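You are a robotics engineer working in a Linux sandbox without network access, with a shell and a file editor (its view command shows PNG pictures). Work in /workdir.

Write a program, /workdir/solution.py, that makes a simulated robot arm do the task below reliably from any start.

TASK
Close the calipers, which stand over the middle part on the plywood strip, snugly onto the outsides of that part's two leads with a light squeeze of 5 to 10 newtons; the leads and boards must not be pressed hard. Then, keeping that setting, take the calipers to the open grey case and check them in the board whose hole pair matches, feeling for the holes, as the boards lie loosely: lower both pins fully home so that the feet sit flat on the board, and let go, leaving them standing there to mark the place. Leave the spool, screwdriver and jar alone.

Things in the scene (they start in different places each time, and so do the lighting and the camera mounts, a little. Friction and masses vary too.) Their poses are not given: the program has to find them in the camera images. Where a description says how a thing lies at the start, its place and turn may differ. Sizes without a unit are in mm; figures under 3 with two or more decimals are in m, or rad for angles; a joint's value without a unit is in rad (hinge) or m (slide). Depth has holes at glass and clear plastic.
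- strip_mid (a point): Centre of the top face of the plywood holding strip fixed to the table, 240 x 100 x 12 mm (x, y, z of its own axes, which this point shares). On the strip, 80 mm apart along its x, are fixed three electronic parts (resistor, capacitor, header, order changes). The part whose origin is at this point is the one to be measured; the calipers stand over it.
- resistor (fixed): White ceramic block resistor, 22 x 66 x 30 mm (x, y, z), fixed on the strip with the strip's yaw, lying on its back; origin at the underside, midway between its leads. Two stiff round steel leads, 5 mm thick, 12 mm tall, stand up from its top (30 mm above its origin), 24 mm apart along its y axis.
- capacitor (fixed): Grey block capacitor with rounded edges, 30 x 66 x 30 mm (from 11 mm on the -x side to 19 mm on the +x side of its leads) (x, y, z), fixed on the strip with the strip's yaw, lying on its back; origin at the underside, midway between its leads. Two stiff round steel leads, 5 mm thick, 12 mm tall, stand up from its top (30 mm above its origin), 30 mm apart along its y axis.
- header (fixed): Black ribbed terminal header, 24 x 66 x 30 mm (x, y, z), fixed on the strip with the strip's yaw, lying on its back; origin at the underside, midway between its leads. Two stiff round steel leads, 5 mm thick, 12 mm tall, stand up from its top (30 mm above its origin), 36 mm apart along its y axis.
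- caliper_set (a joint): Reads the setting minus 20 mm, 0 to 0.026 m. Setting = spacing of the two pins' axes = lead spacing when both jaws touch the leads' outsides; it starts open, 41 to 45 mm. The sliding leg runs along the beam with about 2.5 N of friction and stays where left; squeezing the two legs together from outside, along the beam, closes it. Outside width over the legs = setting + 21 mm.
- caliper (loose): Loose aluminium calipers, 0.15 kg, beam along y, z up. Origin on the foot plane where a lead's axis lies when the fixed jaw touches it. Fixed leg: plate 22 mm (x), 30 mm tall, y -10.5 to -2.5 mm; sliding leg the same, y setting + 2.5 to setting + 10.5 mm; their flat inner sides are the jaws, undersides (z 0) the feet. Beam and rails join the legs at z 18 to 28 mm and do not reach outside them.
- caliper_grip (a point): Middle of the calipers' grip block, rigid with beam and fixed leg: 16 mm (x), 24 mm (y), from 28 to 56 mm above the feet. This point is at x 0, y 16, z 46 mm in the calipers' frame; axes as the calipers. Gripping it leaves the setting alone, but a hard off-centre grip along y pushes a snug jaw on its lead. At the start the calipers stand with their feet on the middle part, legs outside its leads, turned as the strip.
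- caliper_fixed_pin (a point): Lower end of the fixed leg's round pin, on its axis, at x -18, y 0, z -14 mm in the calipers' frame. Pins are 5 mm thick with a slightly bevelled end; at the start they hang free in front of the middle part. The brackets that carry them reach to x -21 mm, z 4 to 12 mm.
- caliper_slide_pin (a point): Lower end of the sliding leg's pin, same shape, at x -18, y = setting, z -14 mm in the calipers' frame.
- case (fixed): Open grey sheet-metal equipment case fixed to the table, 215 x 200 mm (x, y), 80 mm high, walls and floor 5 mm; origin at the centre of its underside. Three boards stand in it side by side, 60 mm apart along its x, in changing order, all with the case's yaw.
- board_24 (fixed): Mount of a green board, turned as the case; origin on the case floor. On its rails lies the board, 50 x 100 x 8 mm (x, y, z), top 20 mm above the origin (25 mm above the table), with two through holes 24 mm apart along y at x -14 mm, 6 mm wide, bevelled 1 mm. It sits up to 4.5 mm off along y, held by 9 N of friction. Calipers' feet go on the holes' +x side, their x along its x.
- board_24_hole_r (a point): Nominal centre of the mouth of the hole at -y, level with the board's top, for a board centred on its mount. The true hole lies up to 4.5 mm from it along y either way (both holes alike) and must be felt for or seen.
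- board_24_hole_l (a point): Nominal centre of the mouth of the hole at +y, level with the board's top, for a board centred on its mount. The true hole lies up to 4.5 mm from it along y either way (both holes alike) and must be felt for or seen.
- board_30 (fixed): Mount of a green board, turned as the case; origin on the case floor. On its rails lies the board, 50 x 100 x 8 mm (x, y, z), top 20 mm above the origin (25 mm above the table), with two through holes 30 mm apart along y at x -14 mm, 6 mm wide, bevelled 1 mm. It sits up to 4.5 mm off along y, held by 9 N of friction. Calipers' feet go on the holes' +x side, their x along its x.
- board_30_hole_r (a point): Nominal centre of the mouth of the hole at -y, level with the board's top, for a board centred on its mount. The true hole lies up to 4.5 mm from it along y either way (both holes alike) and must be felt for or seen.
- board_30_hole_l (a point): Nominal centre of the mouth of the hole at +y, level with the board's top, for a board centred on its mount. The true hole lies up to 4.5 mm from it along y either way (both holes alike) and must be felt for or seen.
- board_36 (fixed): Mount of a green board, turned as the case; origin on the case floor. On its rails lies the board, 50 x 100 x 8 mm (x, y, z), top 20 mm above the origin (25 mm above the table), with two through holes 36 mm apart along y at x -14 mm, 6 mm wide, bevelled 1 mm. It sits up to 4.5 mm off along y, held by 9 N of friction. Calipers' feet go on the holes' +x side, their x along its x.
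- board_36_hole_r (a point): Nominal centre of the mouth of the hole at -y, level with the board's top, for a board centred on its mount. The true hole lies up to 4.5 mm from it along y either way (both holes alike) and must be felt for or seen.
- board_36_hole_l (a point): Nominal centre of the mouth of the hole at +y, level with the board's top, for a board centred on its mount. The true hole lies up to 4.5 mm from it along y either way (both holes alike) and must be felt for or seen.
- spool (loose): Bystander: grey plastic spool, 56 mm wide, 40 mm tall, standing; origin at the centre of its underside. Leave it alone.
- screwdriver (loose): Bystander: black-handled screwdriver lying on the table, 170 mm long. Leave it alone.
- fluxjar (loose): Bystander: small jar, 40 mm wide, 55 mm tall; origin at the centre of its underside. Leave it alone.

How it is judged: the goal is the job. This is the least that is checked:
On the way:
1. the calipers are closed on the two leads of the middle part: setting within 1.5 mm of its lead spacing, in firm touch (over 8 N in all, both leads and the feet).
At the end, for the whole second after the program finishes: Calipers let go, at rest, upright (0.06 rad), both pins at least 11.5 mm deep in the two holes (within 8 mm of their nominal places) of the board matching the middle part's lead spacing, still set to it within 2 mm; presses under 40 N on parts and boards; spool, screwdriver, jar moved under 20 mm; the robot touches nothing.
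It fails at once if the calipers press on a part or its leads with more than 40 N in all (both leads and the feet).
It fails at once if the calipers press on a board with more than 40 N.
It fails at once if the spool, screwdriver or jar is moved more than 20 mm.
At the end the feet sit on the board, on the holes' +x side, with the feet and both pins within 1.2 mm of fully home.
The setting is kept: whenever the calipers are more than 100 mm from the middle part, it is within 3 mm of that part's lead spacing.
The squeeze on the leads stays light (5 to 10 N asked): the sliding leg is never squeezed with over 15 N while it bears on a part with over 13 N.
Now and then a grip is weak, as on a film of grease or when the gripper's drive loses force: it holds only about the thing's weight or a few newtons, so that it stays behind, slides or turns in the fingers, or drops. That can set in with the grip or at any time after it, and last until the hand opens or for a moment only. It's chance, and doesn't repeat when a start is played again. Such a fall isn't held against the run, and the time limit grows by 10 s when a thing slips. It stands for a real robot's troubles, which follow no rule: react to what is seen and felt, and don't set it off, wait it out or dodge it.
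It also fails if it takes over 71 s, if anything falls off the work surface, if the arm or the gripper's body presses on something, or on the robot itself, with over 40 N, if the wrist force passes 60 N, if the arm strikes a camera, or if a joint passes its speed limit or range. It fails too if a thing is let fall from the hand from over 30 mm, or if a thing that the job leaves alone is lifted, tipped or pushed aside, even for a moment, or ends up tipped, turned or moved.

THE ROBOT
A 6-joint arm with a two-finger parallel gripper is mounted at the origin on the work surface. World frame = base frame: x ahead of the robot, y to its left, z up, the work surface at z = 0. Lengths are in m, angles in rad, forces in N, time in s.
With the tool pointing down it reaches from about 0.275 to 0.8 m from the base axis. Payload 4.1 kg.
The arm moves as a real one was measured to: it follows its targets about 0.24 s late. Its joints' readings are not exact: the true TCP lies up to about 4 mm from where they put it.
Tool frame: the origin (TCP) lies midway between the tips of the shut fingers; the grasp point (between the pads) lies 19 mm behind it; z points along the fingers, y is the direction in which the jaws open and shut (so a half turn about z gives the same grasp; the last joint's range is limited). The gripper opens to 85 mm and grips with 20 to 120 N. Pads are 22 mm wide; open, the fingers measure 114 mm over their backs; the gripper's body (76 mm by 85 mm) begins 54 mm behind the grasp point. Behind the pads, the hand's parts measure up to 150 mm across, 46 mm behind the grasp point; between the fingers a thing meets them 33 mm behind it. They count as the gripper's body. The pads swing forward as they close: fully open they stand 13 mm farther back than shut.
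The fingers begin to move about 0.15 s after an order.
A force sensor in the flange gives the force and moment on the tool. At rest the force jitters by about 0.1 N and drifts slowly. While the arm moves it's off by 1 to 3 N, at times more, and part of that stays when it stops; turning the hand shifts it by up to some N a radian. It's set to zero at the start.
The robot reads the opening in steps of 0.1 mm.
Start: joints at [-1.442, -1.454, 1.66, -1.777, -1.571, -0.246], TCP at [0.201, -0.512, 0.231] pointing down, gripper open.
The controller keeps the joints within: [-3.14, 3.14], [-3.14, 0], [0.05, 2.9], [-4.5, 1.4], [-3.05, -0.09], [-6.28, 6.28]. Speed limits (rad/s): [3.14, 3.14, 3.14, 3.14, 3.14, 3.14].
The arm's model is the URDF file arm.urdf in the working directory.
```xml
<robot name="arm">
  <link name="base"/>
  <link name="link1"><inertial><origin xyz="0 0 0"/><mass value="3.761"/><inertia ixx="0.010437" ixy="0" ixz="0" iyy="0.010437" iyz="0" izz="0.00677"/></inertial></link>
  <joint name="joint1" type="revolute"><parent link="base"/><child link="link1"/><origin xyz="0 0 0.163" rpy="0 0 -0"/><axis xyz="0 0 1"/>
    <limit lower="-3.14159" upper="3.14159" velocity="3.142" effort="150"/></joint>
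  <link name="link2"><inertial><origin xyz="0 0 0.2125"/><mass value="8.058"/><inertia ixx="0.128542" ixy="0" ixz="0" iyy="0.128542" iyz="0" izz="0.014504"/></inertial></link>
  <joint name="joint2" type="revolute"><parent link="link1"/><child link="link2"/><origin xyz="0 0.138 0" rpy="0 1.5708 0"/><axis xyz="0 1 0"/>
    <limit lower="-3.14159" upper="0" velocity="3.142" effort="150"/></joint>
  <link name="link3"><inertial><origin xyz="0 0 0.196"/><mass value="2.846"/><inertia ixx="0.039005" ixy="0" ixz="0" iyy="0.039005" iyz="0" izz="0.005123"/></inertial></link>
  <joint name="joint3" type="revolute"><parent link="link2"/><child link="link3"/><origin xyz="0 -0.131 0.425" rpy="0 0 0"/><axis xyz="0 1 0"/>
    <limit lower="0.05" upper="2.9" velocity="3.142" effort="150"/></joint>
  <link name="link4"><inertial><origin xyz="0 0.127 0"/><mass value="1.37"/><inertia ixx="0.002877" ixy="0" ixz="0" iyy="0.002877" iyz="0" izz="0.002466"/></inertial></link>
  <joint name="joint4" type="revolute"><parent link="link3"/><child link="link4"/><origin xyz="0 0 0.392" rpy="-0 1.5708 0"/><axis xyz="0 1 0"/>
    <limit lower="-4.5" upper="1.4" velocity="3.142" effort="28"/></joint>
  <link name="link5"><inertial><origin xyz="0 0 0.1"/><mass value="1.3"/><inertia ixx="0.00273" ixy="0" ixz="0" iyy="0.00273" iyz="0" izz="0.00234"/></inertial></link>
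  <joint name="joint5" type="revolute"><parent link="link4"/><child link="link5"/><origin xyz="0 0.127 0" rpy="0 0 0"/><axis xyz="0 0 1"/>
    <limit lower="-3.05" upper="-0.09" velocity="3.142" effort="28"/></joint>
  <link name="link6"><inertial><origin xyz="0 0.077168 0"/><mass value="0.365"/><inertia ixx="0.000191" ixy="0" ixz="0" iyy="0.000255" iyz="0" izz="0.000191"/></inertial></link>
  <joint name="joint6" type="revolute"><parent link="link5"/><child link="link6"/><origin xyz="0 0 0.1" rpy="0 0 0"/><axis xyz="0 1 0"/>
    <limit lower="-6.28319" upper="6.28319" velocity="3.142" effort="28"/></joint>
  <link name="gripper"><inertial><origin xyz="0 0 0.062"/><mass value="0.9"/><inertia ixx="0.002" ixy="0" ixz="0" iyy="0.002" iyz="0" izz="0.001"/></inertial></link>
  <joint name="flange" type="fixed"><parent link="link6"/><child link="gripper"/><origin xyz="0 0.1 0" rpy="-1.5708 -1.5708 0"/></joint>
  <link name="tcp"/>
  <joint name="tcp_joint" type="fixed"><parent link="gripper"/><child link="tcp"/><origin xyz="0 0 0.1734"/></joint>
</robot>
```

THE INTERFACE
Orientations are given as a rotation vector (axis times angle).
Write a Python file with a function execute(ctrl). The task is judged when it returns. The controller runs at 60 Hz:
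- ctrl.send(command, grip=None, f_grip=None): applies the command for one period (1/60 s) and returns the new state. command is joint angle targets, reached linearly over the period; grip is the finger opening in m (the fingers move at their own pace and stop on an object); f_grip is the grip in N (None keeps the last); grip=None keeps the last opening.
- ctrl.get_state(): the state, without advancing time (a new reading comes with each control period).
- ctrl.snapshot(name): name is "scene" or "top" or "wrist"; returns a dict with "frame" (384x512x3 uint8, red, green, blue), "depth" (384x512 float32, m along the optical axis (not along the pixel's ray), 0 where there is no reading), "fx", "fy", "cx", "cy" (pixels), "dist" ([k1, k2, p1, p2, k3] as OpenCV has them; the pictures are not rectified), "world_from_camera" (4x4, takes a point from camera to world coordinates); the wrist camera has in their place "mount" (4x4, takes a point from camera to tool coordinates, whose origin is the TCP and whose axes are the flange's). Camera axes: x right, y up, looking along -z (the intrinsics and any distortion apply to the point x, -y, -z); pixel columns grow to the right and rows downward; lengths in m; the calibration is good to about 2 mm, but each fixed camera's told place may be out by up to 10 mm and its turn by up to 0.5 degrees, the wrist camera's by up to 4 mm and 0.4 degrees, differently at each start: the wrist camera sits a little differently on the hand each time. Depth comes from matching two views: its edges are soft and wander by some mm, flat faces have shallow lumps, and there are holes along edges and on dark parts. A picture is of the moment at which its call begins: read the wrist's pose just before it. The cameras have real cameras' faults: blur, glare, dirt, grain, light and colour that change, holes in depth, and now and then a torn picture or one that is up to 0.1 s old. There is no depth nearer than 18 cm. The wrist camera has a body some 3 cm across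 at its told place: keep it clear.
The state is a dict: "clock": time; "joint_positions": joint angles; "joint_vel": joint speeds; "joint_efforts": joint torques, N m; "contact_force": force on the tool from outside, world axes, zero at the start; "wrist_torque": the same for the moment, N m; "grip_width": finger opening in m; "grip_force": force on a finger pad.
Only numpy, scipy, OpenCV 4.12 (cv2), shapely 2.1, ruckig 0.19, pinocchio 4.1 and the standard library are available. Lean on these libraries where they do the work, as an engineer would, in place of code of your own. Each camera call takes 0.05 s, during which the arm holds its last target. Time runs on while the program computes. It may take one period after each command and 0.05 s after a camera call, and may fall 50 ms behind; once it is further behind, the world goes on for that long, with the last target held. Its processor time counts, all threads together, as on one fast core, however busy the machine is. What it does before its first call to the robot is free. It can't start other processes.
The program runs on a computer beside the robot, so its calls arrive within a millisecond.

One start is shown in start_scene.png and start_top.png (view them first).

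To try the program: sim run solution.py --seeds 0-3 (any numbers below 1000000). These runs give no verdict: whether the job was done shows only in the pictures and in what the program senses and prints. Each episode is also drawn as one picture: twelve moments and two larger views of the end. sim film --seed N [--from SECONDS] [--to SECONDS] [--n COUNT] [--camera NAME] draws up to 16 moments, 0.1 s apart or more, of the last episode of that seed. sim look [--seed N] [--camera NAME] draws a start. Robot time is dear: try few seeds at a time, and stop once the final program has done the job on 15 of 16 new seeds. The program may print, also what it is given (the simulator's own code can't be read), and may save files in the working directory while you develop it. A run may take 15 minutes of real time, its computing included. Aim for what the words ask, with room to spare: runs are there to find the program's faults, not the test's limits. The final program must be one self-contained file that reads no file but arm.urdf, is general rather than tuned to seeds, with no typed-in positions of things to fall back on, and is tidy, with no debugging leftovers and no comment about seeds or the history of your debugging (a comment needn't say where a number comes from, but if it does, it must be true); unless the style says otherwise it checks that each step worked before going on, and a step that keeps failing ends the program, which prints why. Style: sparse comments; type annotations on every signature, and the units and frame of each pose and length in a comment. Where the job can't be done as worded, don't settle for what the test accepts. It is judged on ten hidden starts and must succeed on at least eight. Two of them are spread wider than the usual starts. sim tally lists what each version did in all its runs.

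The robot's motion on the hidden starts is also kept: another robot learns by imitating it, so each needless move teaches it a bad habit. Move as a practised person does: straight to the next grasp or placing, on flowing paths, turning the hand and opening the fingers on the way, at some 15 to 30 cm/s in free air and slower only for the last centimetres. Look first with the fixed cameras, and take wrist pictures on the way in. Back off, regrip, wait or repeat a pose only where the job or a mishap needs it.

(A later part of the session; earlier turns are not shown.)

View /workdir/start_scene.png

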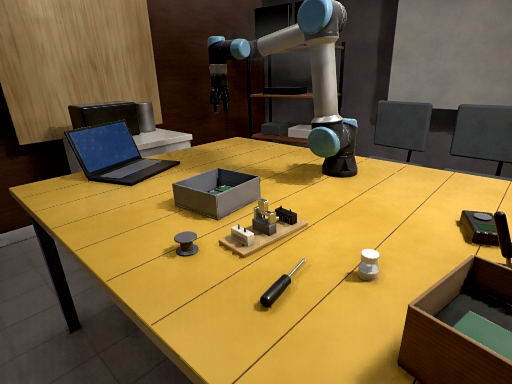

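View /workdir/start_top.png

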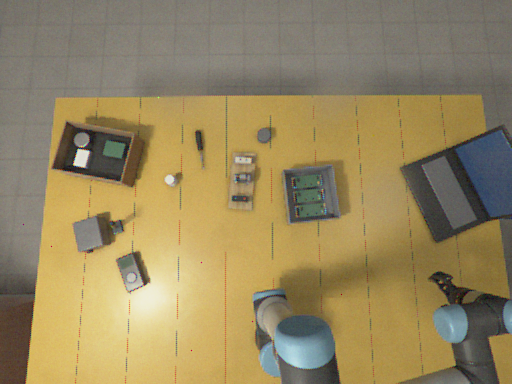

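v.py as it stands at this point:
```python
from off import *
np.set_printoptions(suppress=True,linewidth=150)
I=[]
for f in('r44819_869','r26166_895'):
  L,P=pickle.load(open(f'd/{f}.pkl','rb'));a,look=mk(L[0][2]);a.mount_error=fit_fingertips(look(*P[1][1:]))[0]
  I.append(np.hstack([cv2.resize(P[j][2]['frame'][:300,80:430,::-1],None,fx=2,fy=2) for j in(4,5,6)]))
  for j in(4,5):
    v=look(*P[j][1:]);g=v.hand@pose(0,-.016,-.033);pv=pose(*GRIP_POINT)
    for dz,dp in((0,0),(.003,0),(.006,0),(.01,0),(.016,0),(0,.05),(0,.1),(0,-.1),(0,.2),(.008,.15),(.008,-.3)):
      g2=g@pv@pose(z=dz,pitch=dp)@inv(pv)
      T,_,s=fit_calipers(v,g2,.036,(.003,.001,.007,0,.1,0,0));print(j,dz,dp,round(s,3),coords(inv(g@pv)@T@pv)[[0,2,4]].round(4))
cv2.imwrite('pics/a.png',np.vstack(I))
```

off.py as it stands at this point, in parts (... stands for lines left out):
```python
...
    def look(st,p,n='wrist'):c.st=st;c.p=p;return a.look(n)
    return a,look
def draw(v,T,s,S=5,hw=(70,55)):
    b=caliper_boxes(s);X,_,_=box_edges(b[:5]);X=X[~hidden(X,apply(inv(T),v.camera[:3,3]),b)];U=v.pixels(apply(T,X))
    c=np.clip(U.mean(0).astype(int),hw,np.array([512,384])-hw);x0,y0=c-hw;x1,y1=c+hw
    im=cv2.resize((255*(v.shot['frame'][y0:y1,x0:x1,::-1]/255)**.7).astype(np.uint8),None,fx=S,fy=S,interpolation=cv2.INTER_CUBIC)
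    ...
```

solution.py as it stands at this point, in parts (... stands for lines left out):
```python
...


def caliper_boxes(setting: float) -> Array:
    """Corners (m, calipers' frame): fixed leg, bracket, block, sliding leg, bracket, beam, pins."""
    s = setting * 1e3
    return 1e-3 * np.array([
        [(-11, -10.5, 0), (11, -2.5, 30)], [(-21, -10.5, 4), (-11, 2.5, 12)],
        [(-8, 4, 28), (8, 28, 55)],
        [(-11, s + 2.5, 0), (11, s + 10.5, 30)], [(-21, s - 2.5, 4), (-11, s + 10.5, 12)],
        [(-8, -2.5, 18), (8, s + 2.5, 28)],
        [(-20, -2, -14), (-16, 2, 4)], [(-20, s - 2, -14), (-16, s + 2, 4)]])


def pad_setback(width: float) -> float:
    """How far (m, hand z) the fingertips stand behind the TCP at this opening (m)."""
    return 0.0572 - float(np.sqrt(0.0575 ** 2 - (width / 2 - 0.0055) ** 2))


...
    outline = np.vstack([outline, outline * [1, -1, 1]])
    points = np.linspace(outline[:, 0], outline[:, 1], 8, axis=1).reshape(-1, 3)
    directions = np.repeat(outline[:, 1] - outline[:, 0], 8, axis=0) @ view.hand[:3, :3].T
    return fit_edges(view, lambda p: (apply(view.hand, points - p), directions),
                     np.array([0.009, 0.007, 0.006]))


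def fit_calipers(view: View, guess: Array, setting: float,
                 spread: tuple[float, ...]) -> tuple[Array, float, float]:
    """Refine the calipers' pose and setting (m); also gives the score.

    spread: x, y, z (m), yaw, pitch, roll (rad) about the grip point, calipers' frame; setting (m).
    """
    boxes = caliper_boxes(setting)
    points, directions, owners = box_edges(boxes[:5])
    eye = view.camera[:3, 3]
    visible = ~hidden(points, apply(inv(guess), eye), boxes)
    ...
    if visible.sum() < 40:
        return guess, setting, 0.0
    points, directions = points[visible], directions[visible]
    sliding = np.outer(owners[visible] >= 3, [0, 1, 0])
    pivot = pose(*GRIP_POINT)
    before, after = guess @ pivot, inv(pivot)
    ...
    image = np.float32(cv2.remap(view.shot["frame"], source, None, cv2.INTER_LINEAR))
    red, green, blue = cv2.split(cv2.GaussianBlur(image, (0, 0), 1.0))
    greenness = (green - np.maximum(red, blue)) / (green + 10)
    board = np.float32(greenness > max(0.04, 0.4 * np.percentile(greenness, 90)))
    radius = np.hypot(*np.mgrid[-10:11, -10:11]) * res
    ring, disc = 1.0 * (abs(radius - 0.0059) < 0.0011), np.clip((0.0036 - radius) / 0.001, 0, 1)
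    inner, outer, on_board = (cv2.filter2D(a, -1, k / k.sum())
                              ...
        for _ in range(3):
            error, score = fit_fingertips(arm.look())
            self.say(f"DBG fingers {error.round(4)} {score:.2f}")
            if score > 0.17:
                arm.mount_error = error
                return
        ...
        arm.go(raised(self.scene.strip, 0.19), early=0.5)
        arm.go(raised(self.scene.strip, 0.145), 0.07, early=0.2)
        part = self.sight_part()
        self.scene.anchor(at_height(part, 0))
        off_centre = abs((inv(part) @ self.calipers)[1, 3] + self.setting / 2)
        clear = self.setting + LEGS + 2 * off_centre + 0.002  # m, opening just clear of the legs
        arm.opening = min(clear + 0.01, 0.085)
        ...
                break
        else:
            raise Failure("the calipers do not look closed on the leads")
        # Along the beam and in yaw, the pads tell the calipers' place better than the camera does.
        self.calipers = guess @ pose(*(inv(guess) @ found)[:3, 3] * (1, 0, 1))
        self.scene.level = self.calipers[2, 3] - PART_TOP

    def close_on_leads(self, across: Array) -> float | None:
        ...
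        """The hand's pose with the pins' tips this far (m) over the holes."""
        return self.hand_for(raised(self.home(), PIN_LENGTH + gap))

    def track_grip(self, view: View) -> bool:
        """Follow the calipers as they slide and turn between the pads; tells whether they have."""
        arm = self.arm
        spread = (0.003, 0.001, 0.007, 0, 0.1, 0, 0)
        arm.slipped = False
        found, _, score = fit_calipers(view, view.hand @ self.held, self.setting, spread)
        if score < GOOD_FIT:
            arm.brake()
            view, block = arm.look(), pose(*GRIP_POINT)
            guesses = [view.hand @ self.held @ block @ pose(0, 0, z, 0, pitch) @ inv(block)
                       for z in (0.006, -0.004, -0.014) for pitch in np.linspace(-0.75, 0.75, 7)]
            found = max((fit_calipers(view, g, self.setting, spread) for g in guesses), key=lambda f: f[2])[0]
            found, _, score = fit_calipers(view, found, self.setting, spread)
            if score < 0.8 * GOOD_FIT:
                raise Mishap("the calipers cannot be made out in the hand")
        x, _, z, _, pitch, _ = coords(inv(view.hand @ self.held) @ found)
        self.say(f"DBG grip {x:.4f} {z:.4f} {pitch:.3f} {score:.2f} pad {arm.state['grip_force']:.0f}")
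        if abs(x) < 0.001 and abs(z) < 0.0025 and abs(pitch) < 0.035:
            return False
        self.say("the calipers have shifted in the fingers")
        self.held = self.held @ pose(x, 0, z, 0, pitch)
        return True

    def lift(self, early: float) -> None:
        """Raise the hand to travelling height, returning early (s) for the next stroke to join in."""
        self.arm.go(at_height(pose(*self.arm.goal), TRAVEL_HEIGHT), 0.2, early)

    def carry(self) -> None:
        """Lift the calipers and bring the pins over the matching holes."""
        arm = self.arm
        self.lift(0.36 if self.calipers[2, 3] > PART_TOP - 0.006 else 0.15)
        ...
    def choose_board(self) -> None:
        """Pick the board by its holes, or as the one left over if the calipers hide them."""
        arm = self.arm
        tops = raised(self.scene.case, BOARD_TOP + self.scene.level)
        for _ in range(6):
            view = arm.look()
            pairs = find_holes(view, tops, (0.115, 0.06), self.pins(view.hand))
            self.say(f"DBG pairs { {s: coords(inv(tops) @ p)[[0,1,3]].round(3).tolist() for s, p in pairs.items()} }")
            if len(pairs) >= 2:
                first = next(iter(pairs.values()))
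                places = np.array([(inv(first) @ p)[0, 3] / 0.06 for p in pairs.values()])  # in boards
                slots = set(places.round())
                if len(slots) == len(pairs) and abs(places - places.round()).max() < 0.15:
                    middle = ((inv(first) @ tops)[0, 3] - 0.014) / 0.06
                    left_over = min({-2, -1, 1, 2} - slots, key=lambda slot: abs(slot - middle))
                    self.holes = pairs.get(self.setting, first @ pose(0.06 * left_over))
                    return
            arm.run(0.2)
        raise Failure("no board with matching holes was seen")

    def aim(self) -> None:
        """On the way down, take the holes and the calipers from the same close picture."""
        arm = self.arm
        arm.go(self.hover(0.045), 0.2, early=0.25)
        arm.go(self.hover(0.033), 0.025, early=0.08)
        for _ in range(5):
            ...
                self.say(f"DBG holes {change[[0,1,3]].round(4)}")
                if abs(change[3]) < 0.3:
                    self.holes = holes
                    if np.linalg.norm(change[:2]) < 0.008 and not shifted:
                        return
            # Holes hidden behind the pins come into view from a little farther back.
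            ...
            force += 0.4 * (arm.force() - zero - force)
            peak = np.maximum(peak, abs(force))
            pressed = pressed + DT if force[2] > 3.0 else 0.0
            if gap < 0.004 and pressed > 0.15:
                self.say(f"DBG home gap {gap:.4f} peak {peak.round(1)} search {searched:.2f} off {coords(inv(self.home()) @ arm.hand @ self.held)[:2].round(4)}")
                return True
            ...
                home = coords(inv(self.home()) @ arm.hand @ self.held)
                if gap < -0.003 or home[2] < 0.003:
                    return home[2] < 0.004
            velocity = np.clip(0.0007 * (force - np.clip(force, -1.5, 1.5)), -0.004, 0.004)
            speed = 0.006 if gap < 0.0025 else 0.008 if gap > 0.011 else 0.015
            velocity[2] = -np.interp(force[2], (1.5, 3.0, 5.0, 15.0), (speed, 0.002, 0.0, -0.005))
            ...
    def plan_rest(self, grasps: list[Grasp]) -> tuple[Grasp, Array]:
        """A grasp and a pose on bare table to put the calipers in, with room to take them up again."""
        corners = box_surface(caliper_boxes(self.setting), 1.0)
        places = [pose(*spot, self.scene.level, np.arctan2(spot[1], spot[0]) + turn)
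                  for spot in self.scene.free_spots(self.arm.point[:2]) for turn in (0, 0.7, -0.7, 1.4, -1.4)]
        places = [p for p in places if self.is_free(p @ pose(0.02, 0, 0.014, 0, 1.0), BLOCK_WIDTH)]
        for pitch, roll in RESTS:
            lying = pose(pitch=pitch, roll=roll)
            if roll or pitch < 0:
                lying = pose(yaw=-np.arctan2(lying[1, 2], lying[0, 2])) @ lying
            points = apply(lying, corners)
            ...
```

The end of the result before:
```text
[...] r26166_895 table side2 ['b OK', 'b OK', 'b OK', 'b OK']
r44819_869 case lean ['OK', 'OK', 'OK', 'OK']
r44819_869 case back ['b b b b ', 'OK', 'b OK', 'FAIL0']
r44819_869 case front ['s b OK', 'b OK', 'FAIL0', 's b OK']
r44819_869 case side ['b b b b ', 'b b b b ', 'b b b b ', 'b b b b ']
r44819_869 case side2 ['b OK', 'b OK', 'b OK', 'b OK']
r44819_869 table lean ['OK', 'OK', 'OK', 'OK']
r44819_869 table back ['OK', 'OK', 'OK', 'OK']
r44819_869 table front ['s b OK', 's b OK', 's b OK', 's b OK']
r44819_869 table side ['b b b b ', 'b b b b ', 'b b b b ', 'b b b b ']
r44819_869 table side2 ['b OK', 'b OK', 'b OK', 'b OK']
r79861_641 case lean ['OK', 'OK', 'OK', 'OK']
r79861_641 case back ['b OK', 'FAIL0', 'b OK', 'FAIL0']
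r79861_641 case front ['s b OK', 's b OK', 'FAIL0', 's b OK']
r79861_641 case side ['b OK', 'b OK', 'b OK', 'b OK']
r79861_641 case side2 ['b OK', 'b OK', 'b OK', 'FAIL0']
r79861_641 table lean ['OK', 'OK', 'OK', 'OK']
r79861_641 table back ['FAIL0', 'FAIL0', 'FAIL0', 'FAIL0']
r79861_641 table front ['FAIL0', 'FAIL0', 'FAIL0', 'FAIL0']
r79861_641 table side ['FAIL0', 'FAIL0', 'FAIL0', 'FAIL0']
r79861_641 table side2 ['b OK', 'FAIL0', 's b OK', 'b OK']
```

```bash
cd /workdir; python3 - <<'E'
s=open('solution.py').read()
def rep(a,b):
    global s
    assert s.count(a)==1,(s.count(a),a)
    s=s.replace(a,b)
rep("""        places = [p for p in places if self.is_free(p @ pose(0.02, 0, 0.014, 0, 1.0), BLOCK_WIDTH)]
""","""        places = [p for p in places
                  if all(self.is_free(p @ pose(x, y, 0.014, 0, 1.03), BLOCK_WIDTH)
                         for x, y in ((0.01, 0), (0.05, 0.015), (0.05, -0.015)))]
""")
open('solution.py','w').write(s)
E
OMP_NUM_THREADS=1 python3 plan.py | grep -c "b b b"; cat solution.py harness.txt > t.py; sim run t.py --seeds 14-19
```

```text
0
seed 14: ran (18.17 s, 0.12 s of it while the program computed)
  peaks (forces smoothed over 0.04 s; joint_speed as a share of its limit): {'wrist_N': 6.56, 'joint_speed': 0.43}
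  printed:
      0.0 s  DBG misfit 0.11 0.25 [0.5  0.2  0.   0.26] [ 0.65 -0.08  0.   -0.35]
      0.2 s  DBG fingers [-0.0041 -0.002  -0.0028] 0.28
      3.9 s  DBG rise 0.0008 set 0.0430 0.21 strip [ 0.0001 -0.0253] 0.22 br 40
      4.9 s  DBG close [-0.0011  0.0007  0.0024 -0.001 ] 0.18
      7.6 s  lead spacing 24 mm, squeezed with 9.0 N
      7.6 s  DBG after [-0.0003  0.0004  0.0017  0.031 ] 0.0237 0.20
     10.4 s  DBG pairs {0.03: [-0.078, -0.004, 0.009]}
     10.7 s  DBG pairs {0.024: [-0.018, -0.003, 0.0], 0.03: [-0.078, -0.004, 0.021]}
     11.7 s  DBG grip 0.0006 -0.0036 0.028 0.22 pad 40
     11.7 s  the calipers have shifted in the fingers
     11.7 s  DBG holes [-0.0002  0.0005  0.0252]
     12.3 s  DBG grip 0.0000 -0.0010 0.011 0.21 pad 40
     12.3 s  DBG holes [-0.      0.0001 -0.0018]
     15.5 s  DBG home gap -0.0028 peak [1.8 1.1 8.7] search 0.00 off [0.0003 0.0002]
     16.8 s  DBG end [ 0.0001 -0.0005 -0.0017 -0.0023  0.0286 -0.0081] 0.24
     16.8 s  done: the calipers stand in the matching board
    d/r85714_975.pkl
seed 15: ran (18.2 s, 0.13 s of it while the program computed)
  peaks (forces smoothed over 0.04 s; joint_speed as a share of its limit): {'wrist_N': 12.1, 'joint_speed': 0.51}
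  printed:
      0.0 s  DBG misfit 0.11 0.38 [ 0.46  0.19  0.   -0.26] [ 0.56 -0.05  0.    0.09]
      0.2 s  DBG fingers [-0.0019  0.0024 -0.0046] 0.29
      3.8 s  DBG rise -0.0034 set 0.0431 0.20 strip [-0.0016 -0.0071] 0.24 br 49
      4.8 s  DBG close [-0.0017  0.0002  0.0009  0.0088] 0.17
      8.3 s  lead spacing 24 mm, squeezed with 8.7 N
      8.3 s  DBG after [-0.0019  0.      0.0004  0.006 ] 0.0238 0.21
     10.9 s  DBG pairs {}
     11.2 s  DBG pairs {0.03: [-0.074, 0.013, -0.059]}
     11.4 s  DBG pairs {0.03: [-0.074, 0.013, -0.066], 0.036: [-0.014, 0.014, -0.062]}
     12.9 s  DBG grip -0.0006 0.0019 0.017 0.24 pad 40
     12.9 s  DBG holes [-0.0004  0.0012  0.011 ]
     15.5 s  DBG home gap 0.0006 peak [ 4.8  3.3 12.7] search 0.00 off [0.     0.0002]
     16.9 s  DBG end [ 0.0006 -0.0006 -0.0008 -0.0121  0.0217 -0.0154] 0.24
     16.9 s  done: the calipers stand in the matching board
    d/r81853_976.pkl
seed 16: ran (16.58 s, 0.13 s of it while the program computed)
  peaks (forces smoothed over 0.04 s; joint_speed as a share of its limit): {'wrist_N': 10.64, 'joint_speed': 0.47}
  printed:
      0.0 s  DBG misfit 0.10 0.32 [ 0.5   0.22  0.   -0.17] [ 0.6  -0.1   0.   -0.17]
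      0.2 s  DBG fingers [-0.0046 -0.0005 -0.0041] 0.30
      4.0 s  DBG rise 0.0029 set 0.0423 0.22 strip [-0.0006 -0.0425] 0.22 br 50
      5.0 s  DBG close [-0.0008  0.      0.0011 -0.0025] 0.20
      6.7 s  lead spacing 36 mm, squeezed with 8.8 N
      6.7 s  DBG after [-0.0003  0.0003  0.0014  0.0377] 0.0356 0.21
      9.7 s  DBG pairs {0.036: [-0.076, -0.002, -0.027], 0.024: [-0.016, 0.001, -0.033]}
     11.2 s  DBG grip -0.0000 -0.0010 -0.001 0.18 pad 40
     11.2 s  DBG holes [ 0.0004 -0.0004 -0.0203]
     13.9 s  DBG home gap -0.0000 peak [ 2.5  3.2 11.2] search 0.00 off [0.0003 0.0003]
     15.2 s  DBG end [-0.0001  0.0002 -0.0015  0.0217  0.0324 -0.0116] 0.24
     15.2 s  done: the calipers stand in the matching board
    d/r58315_885.pkl
seed 17: ran (17.47 s, 0.11 s of it while the program computed)
  peaks (forces smoothed over 0.04 s; joint_speed as a share of its limit): {'wrist_N': 11.69, 'joint_speed': 0.46}
  printed:
      0.0 s  DBG misfit 0.08 0.25 [ 0.51  0.22  0.   -0.09] [ 0.51 -0.16  0.    0.26]
      0.2 s  DBG fingers [-0.     -0.0004 -0.005 ] 0.31
      4.0 s  DBG rise 0.0023 set 0.0429 0.22 strip [0.0023 0.0114] 0.28 br 49
      5.0 s  DBG close [-0.0015  0.0004  0.0021  0.002 ] 0.18
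      7.5 s  lead spacing 36 mm, squeezed with 9.0 N
      7.5 s  DBG after [-0.0009  0.0002  0.     -0.0046] 0.0359 0.20
     10.6 s  DBG pairs {0.024: [-0.077, 0.005, 0.01], 0.03: [-0.017, 0.005, 0.011], 0.036: [0.043, 0.001, 0.007]}
     12.1 s  DBG grip -0.0001 0.0003 -0.001 0.20 pad 42
     12.1 s  DBG holes [0.0002 0.0009 0.006 ]
     14.8 s  DBG home gap 0.0003 peak [1.2 1.5 9. ] search 0.00 off [ 0.0003 -0.0003]
     16.1 s  DBG end [-0.     -0.0002 -0.0003 -0.0048  0.0152 -0.004 ] 0.24
     16.1 s  done: the calipers stand in the matching board
    d/r49990_940.pkl
seed 18: stopped at 71.00 s: out of time (71.0 s, 3.66 s of it while the program computed)
  peaks (forces smoothed over 0.04 s; joint_speed as a share of its limit): {'wrist_N': 12.35, 'joint_speed': 0.77}
  printed:
      0.0 s  DBG misfit 0.10 0.41 [ 0.53  0.22  0.   -0.35] [ 0.57 -0.18  0.    0.  ]
      0.2 s  DBG fingers [-0.0085  0.0013  0.0031] 0.19
      4.0 s  DBG rise 0.0092 set 0.0436 0.21 strip [-0.0016  0.044 ] 0.28 br 52
      5.0 s  DBG close [-0.0012 -0.0005  0.0091  0.0054] 0.17
      7.3 s  lead spacing 36 mm, squeezed with 8.9 N
      7.3 s  DBG after [-0.0017  0.0031  0.0087 -0.0179] 0.0359 0.18
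     10.5 s  DBG pairs {0.03: [-0.078, 0.0, 0.031], 0.036: [0.042, 0.002, 0.023], 0.024: [-0.018, 0.007, 0.017]}
     12.3 s  DBG grip 0.0002 -0.0014 0.007 0.19 pad 41
     12.3 s  DBG holes [-0.0005  0.0006  0.002 ]
     14.3 s  DBG grip 0.0074 -0.0104 -0.292 0.10 pad 41
     14.3 s  the calipers have shifted in the fingers
     21.8 s  the pins did not go home
     23.4 s  DBG grip 0.0151 0.0080 -0.535 0.11 pad 41
     23.4 s  the calipers have shifted in the fingers
     23.4 s  the calipers have turned too far in the fingers
     23.4 s  DBG rest [ 0.485 -0.445  0.022  4.157  0.05   0.   ] hand [ 0.492 -0.463  0.057  4.157  0.877  0.   ]
     31.1 s  DBG stayed [ 0.0008 -0.0022 -0.0077 -0.0349 -0.0088 -0.0268] 0.05
     35.0 s  DBG blob 664
     35.0 s  DBG found [ 0.488 -0.425  0.016 -0.263  1.528  1.941] 0.20
     35.0 s  DBG fetch [ 0.477 -0.467  0.02   4.127  0.887  0.063] rel [-0.004  0.016  0.039  0.    -0.698 -0.   ] 0.33
     46.8 s  DBG grip -0.0295 -0.0134 0.751 0.11 pad 40
     46.8 s  the calipers have shifted in the fingers
     46.8 s  the calipers have turned too far in the fingers
     46.8 s  DBG rest [ 0.495 -0.428  0.02   4.157  1.571  0.   ] hand [ 0.479 -0.484  0.037  4.157  0.122  0.   ]
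     57.8 s  DBG blob 654
     57.8 s  DBG found [ 0.476 -0.459  0.018 -1.716  1.55   0.578] 0.19
     57.8 s  DBG fetch [ 0.462 -0.499  0.019  4.003  0.855  0.018] rel [-0.     0.016  0.04   0.    -0.698 -0.   ] 0.48
     68.7 s  DBG grip -0.0247 -0.0158 0.726 0.13 pad 40
     68.7 s  the calipers have shifted in the fingers
     68.7 s  the calipers have turned too far in the fingers
     68.7 s  DBG rest [ 0.495 -0.428  0.02   4.157  1.571  0.   ] hand [ 0.479 -0.485  0.039  4.157  0.147  0.   ]
    d/r58888_3983.pkl
seed 19: ran (17.58 s, 0.13 s of it while the program computed)
  peaks (forces smoothed over 0.04 s; joint_speed as a share of its limit): {'wrist_N': 9.28, 'joint_speed': 0.46}
  printed:
      0.0 s  DBG misfit 0.08 0.26 [ 0.54  0.26  0.   -0.26] [ 0.47 -0.15  0.    0.44]
      0.2 s  DBG fingers [-0.0034  0.0009 -0.0023] 0.32
      4.1 s  DBG rise 0.0034 set 0.0408 0.20 strip [0.001  0.0386] 0.20 br 49
      5.2 s  DBG close [ 0.0003 -0.0001  0.0021  0.0103] 0.20
      6.9 s  lead spacing 36 mm, squeezed with 8.9 N
      6.9 s  DBG after [-0.0005  0.0004  0.0016 -0.0203] 0.0356 0.21
     10.1 s  DBG pairs {0.024: [-0.078, -0.005, -0.036], 0.03: [-0.018, -0.001, -0.035], 0.036: [0.042, -0.006, -0.035]}
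     11.6 s  DBG grip 0.0000 -0.0004 0.026 0.20 pad 42
     11.6 s  DBG holes [ 0.0037  0.008  -0.0128]
     12.1 s  DBG grip 0.0010 -0.0007 -0.011 0.21 pad 42
     12.1 s  DBG holes [ 0.0001  0.0001 -0.0028]
     14.9 s  DBG home gap -0.0002 peak [ 2.1  1.1 10.1] search 0.00 off [ 0.0003 -0.0003]
     16.2 s  DBG end [-0.0005 -0.0005 -0.0016 -0.0246  0.0239 -0.011 ] 0.26
     16.2 s  done: the calipers stand in the matching board
    d/r48741_942.pkl
seed 14 drawn, picture: /workdir/pics/film_15_14.png
seed 15 drawn, picture: /workdir/pics/film_15_15.png
seed 16 drawn, picture: /workdir/pics/film_15_16.png
seed 17 drawn, picture: /workdir/pics/film_15_17.png
seed 18 drawn, picture: /workdir/pics/film_15_18.png
seed 19 drawn, picture: /workdir/pics/film_15_19.png
6 run
```

```bash
cd /workdir; cat > v.py <<'E'
from off import *
np.set_printoptions(suppress=True,linewidth=150)
I=[]
def fr(f,k):
  L,P=pickle.load(open(f'd/{f}.pkl','rb'));return P[k][2]['frame'][...,::-1]
L,P=pickle.load(open('d/r58888_3983.pkl','rb'));print([(k,round(p[1]['clock'],1)) for k,p in enumerate(P)])
I=[fr('r58888_3983',k) for k in (1,2,4,6,7,9,11,12,13,14)]+[fr('r58315_885',2),fr('r48741_942',2),fr('r81853_976',5),fr('r81853_976',6),fr('r81853_976',7),fr('r85714_975',5)]
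cv2.imwrite('pics/a.png',np.vstack([np.hstack(I[i:i+4]) for i in range(0,len(I),4)]))
E
python3 v.py
```

View /workdir/pics/a.png

```text
[(0, 0.0), (1, 0.2), (2, 3.9), (3, 5.0), (4, 7.3), (5, 10.5), (6, 11.9), (7, 12.3), (8, 14.3), (9, 14.3), (10, 23.0), (11, 23.4), (12, 31.1), (13, 35.0), (14, 46.4), (15, 46.8), (16, 57.8), (17, 68.3), (18, 68.7)]
```

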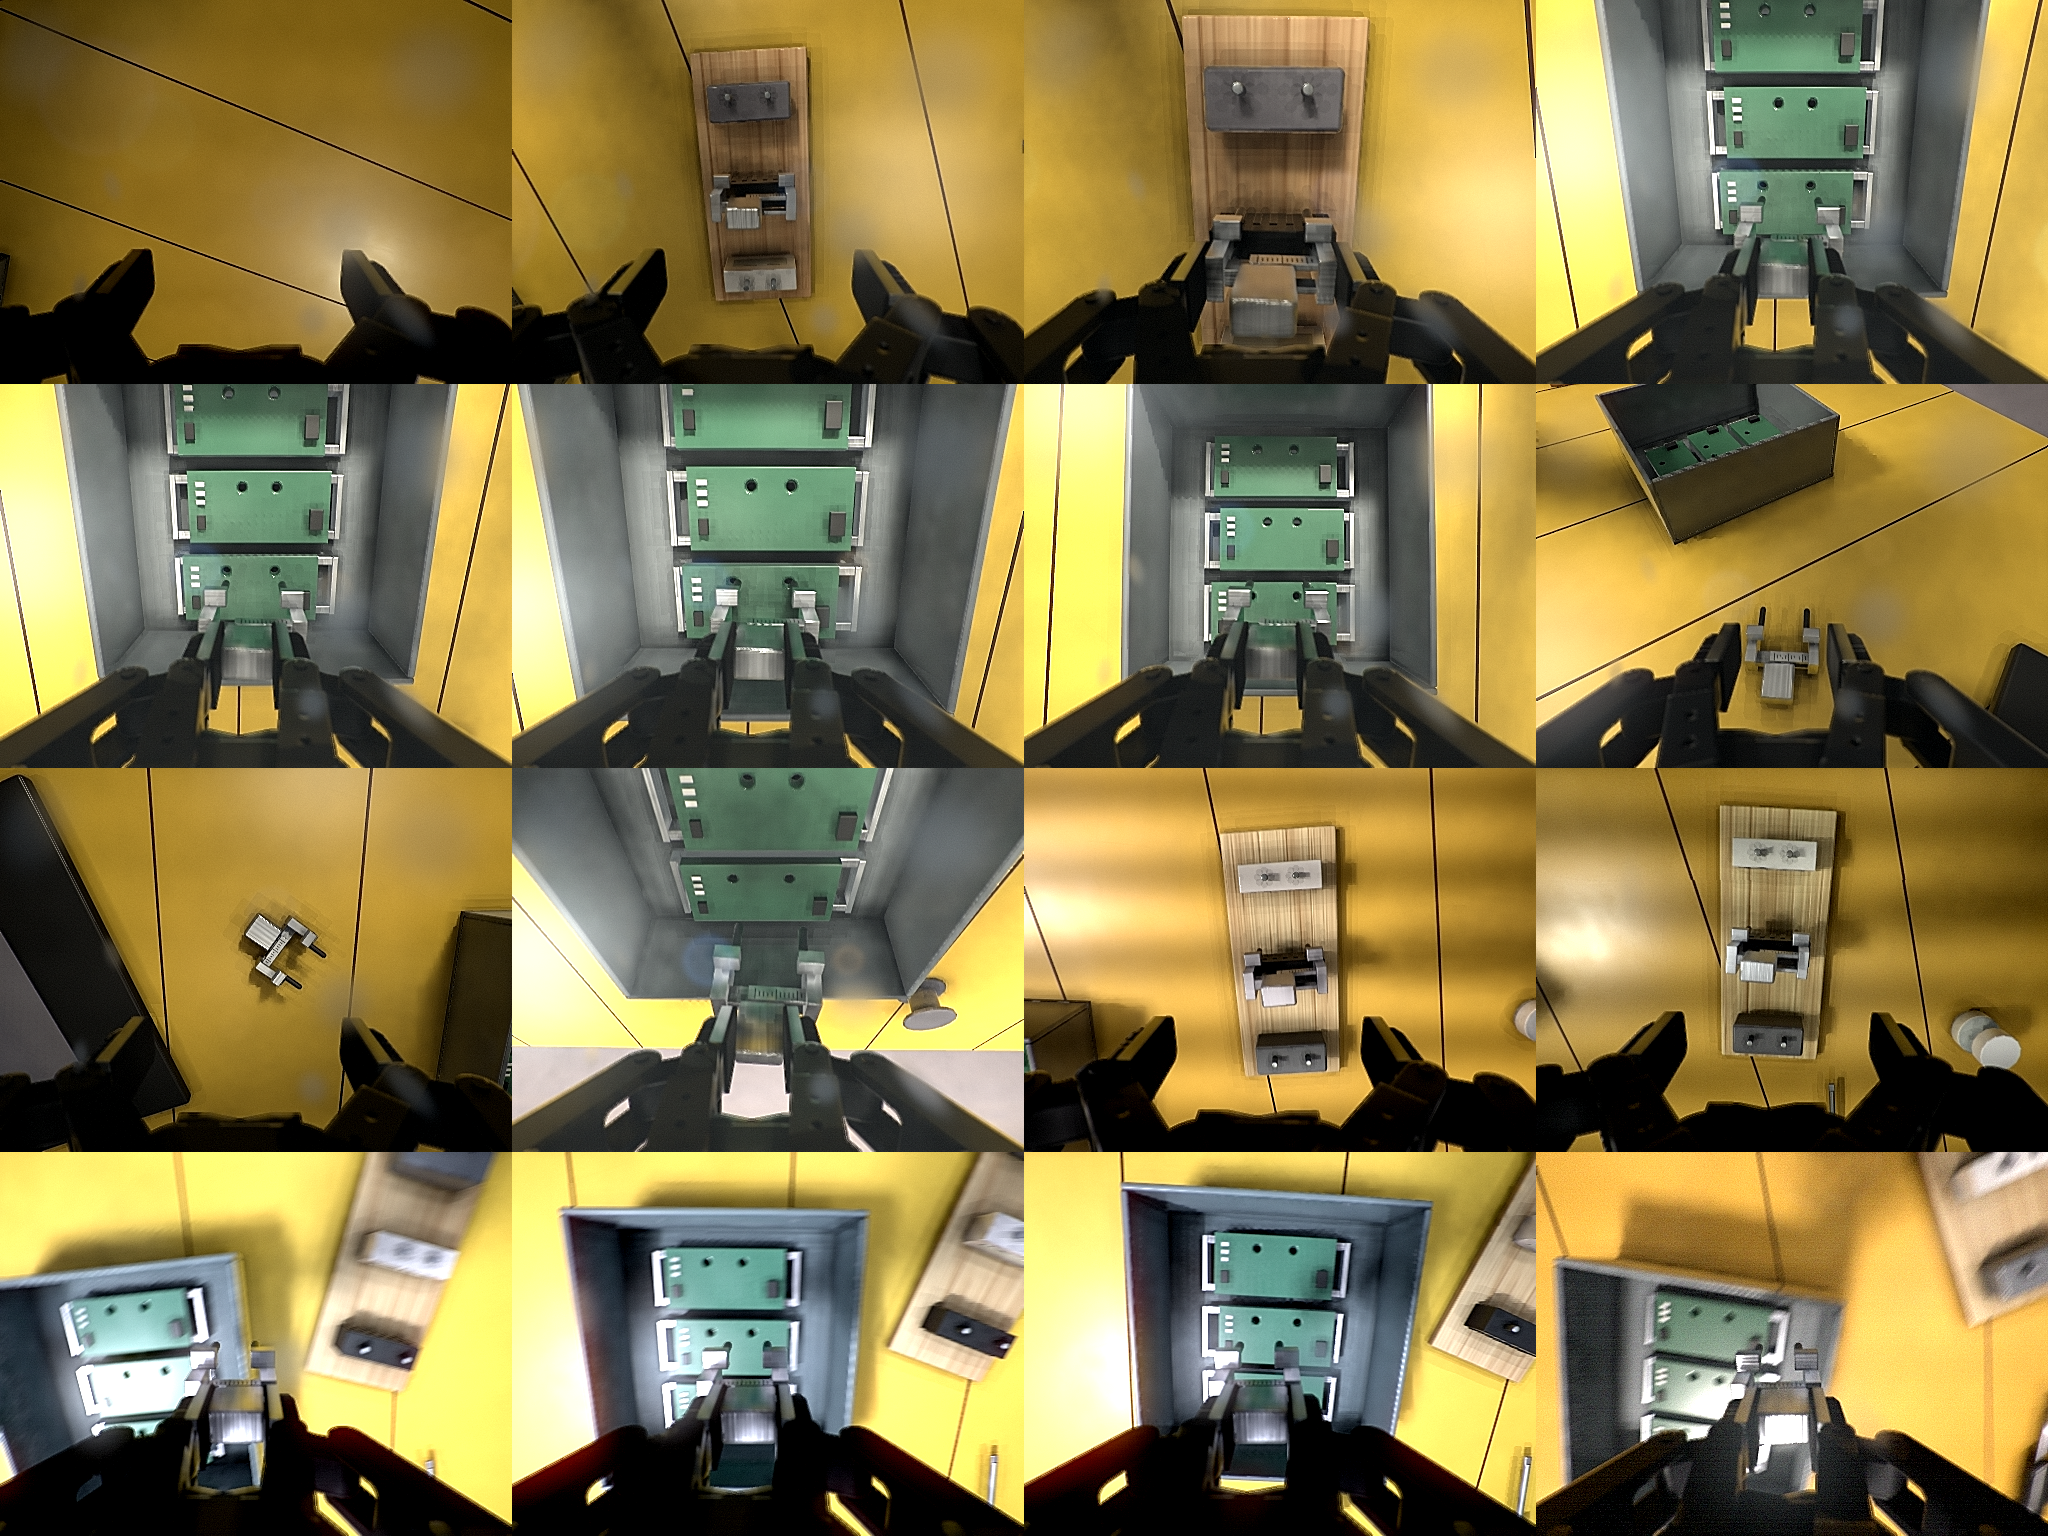

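```bash
cd /workdir; python3 - <<'E'
s=open('solution.py').read()
def rep(a,b):
    global s
    assert s.count(a)==1,(s.count(a),a)
    s=s.replace(a,b)
def between(a,b,new):
    global s
    i=s.index(a);j=s.index(b,i);s=s[:i]+new+s[j:]
between("    return fit_edges(view, lambda p: (apply(view.hand, points - p)","\n\ndef fit_calipers",'''    fits = []
    for start in itertools.product((-0.006, -0.001), (-0.002, 0.002), (-0.0025,)):
        params, score = fit_edges(view, lambda p: (apply(view.hand, points - start - p), directions),
                                  np.full(3, 0.004))
        fits.append((params + start, score))
    return max(fits, key=lambda fit: fit[1])
''')
rep('''"""Corners (m, calipers' frame): fixed leg, bracket, block, sliding leg, bracket, beam, pins."""''','''"""Corners (m, calipers' frame): block; leg, bracket and pin, fixed and then sliding; beam."""''')
between("        [(-11, -10.5, 0), (11, -2.5, 30)]","\n\ndef pad_setback",'''        [(-8, 4, 28), (8, 28, 55)],
        [(-11, -10.5, 0), (11, -2.5, 30)], [(-21, -10.5, 4), (-11, 2.5, 12)],
        [(-19.5, -2.3, -14), (-16.5, 2.3, 4)],
        [(-11, s + 2.5, 0), (11, s + 10.5, 30)], [(-21, s - 2.5, 4), (-11, s + 10.5, 12)],
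        [(-19.5, s - 2.3, -14), (-16.5, s + 2.3, 4)],
        [(-8, -2.5, 18), (8, s + 2.5, 28)]])
''')
rep("box_edges(boxes[:5])","box_edges(boxes[:7])")
rep("owners[visible] >= 3","owners[visible] >= 4")
rep('''    board = np.float32(greenness > max(0.04, 0.4 * np.percentile(greenness, 90)))
''','''    glare = (green > 200) & (greenness > -0.02)
    board = np.float32(glare | (greenness > max(0.04, 0.35 * np.percentile(greenness, 90))))
''')
rep("if score > 0.17:","if score > 0.21:")
rep('''        self.scene.anchor(at_height(part, 0))
''','''        self.scene.anchor(at_height(part, 0))
        part[:3, :3] = self.calipers[:3, :3]
''')
rep("self.scene.anchor(at_height(part, 0))\n        part[:3, :3]","self.scene.anchor(at_height(part, 0))\n        part[:3, :3]")
rep('''        # Along the beam and in yaw, the pads tell the calipers' place better than the camera does.
        self.calipers = guess @ pose(*(inv(guess) @ found)[:3, 3] * (1, 0, 1))
''','''        # Along the beam the pads tell the calipers' place exactly, which corrects the camera's.
        x, y, z = (inv(guess) @ found)[:3, 3] + (found[:3, 1] - guess[:3, 1]) @ guess[:3, :3] * spacing / 2
        self.calipers = guess @ pose(x, 0, z)
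        arm.mount_error[1] -= y
''')
between("    def track_grip","    def lift(",'''    def track_grip(self, view: View) -> bool:
        """Follow the calipers as they slide and turn between the pads; tells whether they have."""
        arm = self.arm
        spread, block = (0.003, 0.001, 0.007, 0, 0.1, 0, 0.001), pose(0, GRIP_POINT[1], 0.044)
        arm.slipped = False
        found, _, score = fit_calipers(view, view.hand @ self.held, self.setting, spread)
        self.say(f"DBG grip {coords(inv(view.hand @ self.held) @ found)[[0,1,2,4]].round(4)} {score:.2f} pad {arm.state['grip_force']:.0f}")
        if score < GOOD_FIT:
            arm.brake()
            view = arm.look()
            fits = [fit_calipers(view, view.hand @ self.held @ block @ pose(0, 0, z, 0, pitch) @ inv(block),
                                 self.setting, spread)
                    for z in (0.006, -0.004, -0.014) for pitch in np.linspace(-0.75, 0.75, 7)]
            found, _, score = fit_calipers(view, max(fits, key=lambda fit: fit[2])[0], self.setting, spread)
            self.say(f"DBG wide {coords(inv(view.hand @ self.held) @ found)[[0,1,2,4]].round(4)} {score:.2f}")
            if score < GOOD_FIT or np.linalg.norm((inv(view.hand) @ found @ block)[:3, 3]) > 0.025:
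                return False
        x, _, z, _, pitch, _ = coords(inv(view.hand @ self.held) @ found)
        shifted = abs(x) > 0.002 or abs(z) > 0.0045 or abs(pitch) > 0.055
        if shifted:
            self.say("the calipers have shifted in the fingers")
            self.held = self.held @ pose(x, 0, z, 0, pitch)
        else:
            found = fit_calipers(view, view.hand @ self.held, self.setting, (0.002, 0.001, 0, 0, 0, 0, 0))[0]
            self.say(f"DBG trim {coords(inv(view.hand @ self.held) @ found)[:2].round(4)}")
            self.held = inv(view.hand) @ found
        return shifted

''')
between("        tops = raised(self.scene.case","    def aim(",'''        tops = raised(self.scene.case, BOARD_TOP + self.scene.level)
        boards = {}  # place in the row (-1, 0, 1) -> spacing (m), pose of the hole pair
        for _ in range(6):
            view = arm.look()
            for spacing, holes in find_holes(view, tops, (0.115, 0.06), self.pins(view.hand)).items():
                place = (inv(tops) @ holes @ pose(0.014))[0, 3] / 0.06
                self.say(f"DBG pair {spacing} {place:.2f} {coords(inv(tops) @ holes)[[1,3]].round(3)}")
                if abs(place - round(place)) < 0.25 and abs(place) < 1.5:
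                    boards[round(place)] = spacing, holes
            known = dict(boards.values())
            if self.setting in known:
                self.holes = known[self.setting]
                return
            if len(known) == len(boards) == 2:
                place, (_, holes) = next(iter(boards.items()))
                self.holes = pose(*tops[:3, 0] * 0.06 * (-sum(boards) - place)) @ holes
                return
            arm.run(0.15)
        raise Failure("no board with matching holes was seen")

''')
rep("np.linalg.norm(change[:2]) < 0.008 and not shifted","np.linalg.norm(change[:2]) < 0.012 and not shifted")
between("            if gap < 0.004 and pressed","            velocity = np.clip(0.0007 * (force",'''            if gap < 0.006 and pressed > 0.15:
                self.say(f"DBG home gap {gap:.4f} peak {peak.round(1)} search {searched:.2f} off {coords(inv(self.home()) @ arm.hand @ self.held)[:2].round(4)}")
                return True
            if gap < -0.005 or pressed > 0.4 and not looked:
                # No board where it should be, or one too soon: see whether the grip has given.
                looked = True
                self.track_grip(arm.look())
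                if gap < -0.005:
                    return (arm.hand @ self.held)[2, 3] - self.holes[2, 3] < 0.006
''')
rep('''        places = [pose(*spot, self.scene.level, np.arctan2(spot[1], spot[0]) + turn)
                  for spot in self.scene.free_spots(self.arm.point[:2]) for turn in (0, 0.7, -0.7, 1.4, -1.4)]
''','''        places = [pose(*spot, self.scene.level, yaw) for yaw in (0, 0.6, -0.6, 1.2, -1.2, 1.7, -1.7)
                  for spot in self.scene.free_spots(self.arm.point[:2])]
''')
open('solution.py','w').write(s)
E
sed -i 's/box_edges(b\[:5\])/box_edges(b[:7])/' off.py
cat > v.py <<'E'
from off import *
import glob
np.set_printoptions(suppress=True,linewidth=150)
for f in sorted(glob.glob('d/r*.pkl')):
  L,P=pickle.load(open(f,'rb'));a,look=mk(L[0][2]);t=time.process_time();e,s=fit_fingertips(look(*P[1][1:]));a.mount_error=e
  print(f,(e*1e3).round(1),round(s,2),round(time.process_time()-t,2))
  H=height_map(look(*P[0][1:],'top'));case=raised(match_template(*H,CASE)[0],.025)
  for k,(n,st,p) in enumerate(P):
    v=look(st,p,n)
    if n=='wrist' and v.width<.026 and v.hand[2,2]>.99:
      r=find_holes(v,case,(.115,.06),np.zeros((1,3)))
      fits=[(fit_calipers(v,v.hand@pose(0,-.016,-.033),S,(0.003, 0.001, 0.007, 0, 0.1, 0, 0.001)),S) for S in SPACINGS];(T,se,sc),S=max(fits,key=lambda x:x[0][2])
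      print('   ',k,{s:coords(inv(case)@h)[[0,1,3]].round(3).tolist() for s,h in r.items()},'|',S,round(se,4),round(sc,2),(coords(inv(v.hand)@T@pose(*GRIP_POINT))[[0,1,2,4]]*1e3).round(1))
L,P=pickle.load(open('d/r58888_3983.pkl','rb'));a,look=mk(L[0][2]);a.mount_error=fit_fingertips(look(*P[1][1:]))[0];I=[]
for k,G in((14,pose(-.004,.016,.039,0,-.698)),(15,pose(-.004,.016,.039,0,-.698)),(17,pose(0,.016,.04,0,-.698))):
  v=look(*P[k][1:]);g=v.hand@inv(G)
  for _ in range(2):g,se,sc=fit_calipers(v,g,.034,(0.003, 0.001, 0.007, 0, 0.1, 0, 0.003));print(se,sc,coords(inv(g)@v.hand).round(3))
  I.append(draw(v,g,se,4,(70,80)))
cv2.imwrite('pics/a.png',np.hstack(I))
E
OMP_NUM_THREADS=1 python3 v.py
```

View /workdir/pics/a.png

```text
d/r26166_895.pkl [-1.  -0.8 -4.8] 0.3 0.06
    4 {0.024: [-0.074, -0.006, -0.035], 0.036: [-0.014, -0.01, -0.035], 0.03: [0.047, -0.012, -0.033]} | 0.036 0.036 0.19 [ 0.8 -0.1 -1.9  6.9]
    5 {0.036: [-0.014, -0.009, -0.038], 0.024: [-0.074, -0.005, -0.036]} | 0.036 0.0361 0.21 [ 0.5 -0.1 -1.1 -7. ]
d/r44819_869.pkl [-5.6 -2.2 -1. ] 0.33 0.04
    4 {0.024: [-0.067, 0.001, 0.011], 0.03: [0.054, 0.003, 0.012], 0.036: [-0.007, 0.004, 0.016]} | 0.036 0.0357 0.18 [ -0.5   0.5   1.9 -10.2]
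    5 {0.024: [-0.067, 0.0, 0.014], 0.03: [-0.07, -0.013, 0.014], 0.036: [-0.007, 0.004, 0.016]} | 0.036 0.036 0.21 [  0.2   0.3  -0.2 -13.2]
d/r47830_628.pkl [-2.6 -3.1 -4. ] 0.3 0.05
d/r48741_942.pkl [-3.4  0.9 -2.5] 0.32 0.04
    5 {0.036: [0.03, -0.012, -0.035], 0.024: [-0.091, -0.011, -0.036], 0.03: [-0.031, -0.007, -0.036]} | 0.036 0.036 0.18 [ 0.3  0.1 -0.3 -5.3]
    6 {0.036: [0.034, -0.004, -0.049], 0.03: [-0.026, 0.002, -0.054]} | 0.036 0.0359 0.21 [ 0.4  0.4 -0.5 -7.7]
    7 {0.036: [0.034, -0.004, -0.05], 0.03: [-0.026, 0.003, -0.055]} | 0.036 0.0358 0.21 [  0.3   0.3  -0.5 -10. ]
d/r49990_940.pkl [-0.1 -0.5 -5.1] 0.31 0.04
    5 {0.024: [-0.069, -0.007, 0.012], 0.03: [-0.009, -0.007, 0.011], 0.036: [0.052, -0.011, 0.008]} | 0.036 0.0358 0.17 [ 0.5  0.1  1.9 40.5]
    6 {0.036: [0.052, -0.01, 0.014], 0.03: [-0.008, -0.007, 0.011]} | 0.036 0.036 0.2 [-0.4  0.3  0.8 -8.9]
d/r58315_885.pkl [-4.5 -0.5 -4.3] 0.3 0.05
    5 {0.036: [-0.068, 0.006, -0.026], 0.024: [-0.007, 0.009, -0.033]} | 0.036 0.036 0.15 [-0.3 -0.4 -0.3 -3.7]
    6 {0.036: [-0.067, 0.006, -0.044]} | 0.036 0.036 0.18 [ 0.  -0.4 -1.1 -7.5]
d/r58888_3983.pkl [-4.8 -1.7 -5.1] 0.31 0.04
    5 {0.03: [-0.078, -0.008, 0.032], 0.036: [0.042, -0.007, 0.023], 0.024: [-0.018, -0.001, 0.016]} | 0.036 0.0357 0.18 [  3.3   0.6  -7.2 -14.6]
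    6 {0.036: [0.042, -0.006, 0.025], 0.024: [-0.018, -0.0, 0.023]} | 0.036 0.0354 0.19 [  2.9   0.6  -5.8 -10.3]
    7 {0.03: [0.053, -0.04, 3.101], 0.036: [0.042, -0.005, 0.024], 0.024: [-0.018, -0.0, 0.025]} | 0.036 0.0356 0.19 [ 3.6  0.4 -7.6 -3. ]
    8 {0.024: [-0.019, -0.0, 0.027]} | 0.036 0.0361 0.18 [ 4.2  0.4 -9.3 13.1]
    9 {0.03: [0.052, -0.002, 0.001], 0.024: [-0.019, -0.0, 0.023]} | 0.036 0.0362 0.17 [ 4.2  0.2 -9.3  5.3]
d/r79861_641.pkl [-4.7  1.3 -0.6] 0.34 0.04
d/r81853_976.pkl [-2.   2.5 -4.5] 0.29 0.05
    5 {0.036: [-0.006, -0.015, -0.033]} | 0.024 0.024 0.19 [-0.2 -0.2  0.4 -0.7]
    6 {0.03: [-0.075, 0.003, -0.059]} | 0.024 0.0241 0.21 [-0.1 -0.2 -0.1  7.8]
    7 {0.03: [-0.075, 0.003, -0.066], 0.036: [-0.015, 0.003, -0.061]} | 0.024 0.024 0.21 [ 0.4 -0.1  0.6 21.5]
    8 {0.024: [0.045, -0.004, -0.056], 0.036: [-0.015, 0.004, -0.067]} | 0.024 0.0237 0.24 [-0.5  0.2  2.6 13.8]
d/r85714_975.pkl [-4.3 -2.1 -2.7] 0.28 0.03
    5 {0.03: [-0.068, -0.012, 0.014], 0.024: [-0.007, -0.011, 0.016]} | 0.024 0.0239 0.17 [ 0.7 -0.4 -0.8 41.8]
    6 {0.024: [-0.008, -0.011, 0.0], 0.036: [-0.007, 0.012, 0.098], 0.03: [-0.068, -0.012, 0.022]} | 0.024 0.0236 0.21 [ 0.1 -0.2  0.2 23.2]
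    7 {0.03: [-0.068, -0.011, 0.007], 0.024: [-0.008, -0.01, 0.025]} | 0.024 0.0244 0.22 [ 1.6 -0.8 -3.8 26.2]
    8 {0.03: [-0.068, -0.011, 0.017], 0.024: [-0.008, -0.01, 0.024]} | 0.024 0.024 0.22 [ 1.5 -0.7 -4.  28.8]
0.03848936696059107 0.09999098628759384 [-0.003  0.017  0.04   0.    -0.681 -0.   ]
0.0382624710912048 0.09930428117513657 [-0.002  0.017  0.04   0.    -0.679 -0.   ]
0.03799586236735533 0.08662169426679611 [-0.002  0.016  0.039 -0.    -0.719 -0.   ]
0.037641632275559216 0.08508510887622833 [-0.001  0.016  0.039 -0.    -0.732 -0.   ]
0.03862390155654873 0.08685926347970963 [-0.001  0.016  0.041 -0.    -0.696  0.   ]
0.038499860867526825 0.08533543348312378 [-0.001  0.016  0.041 -0.    -0.699  0.   ]
```

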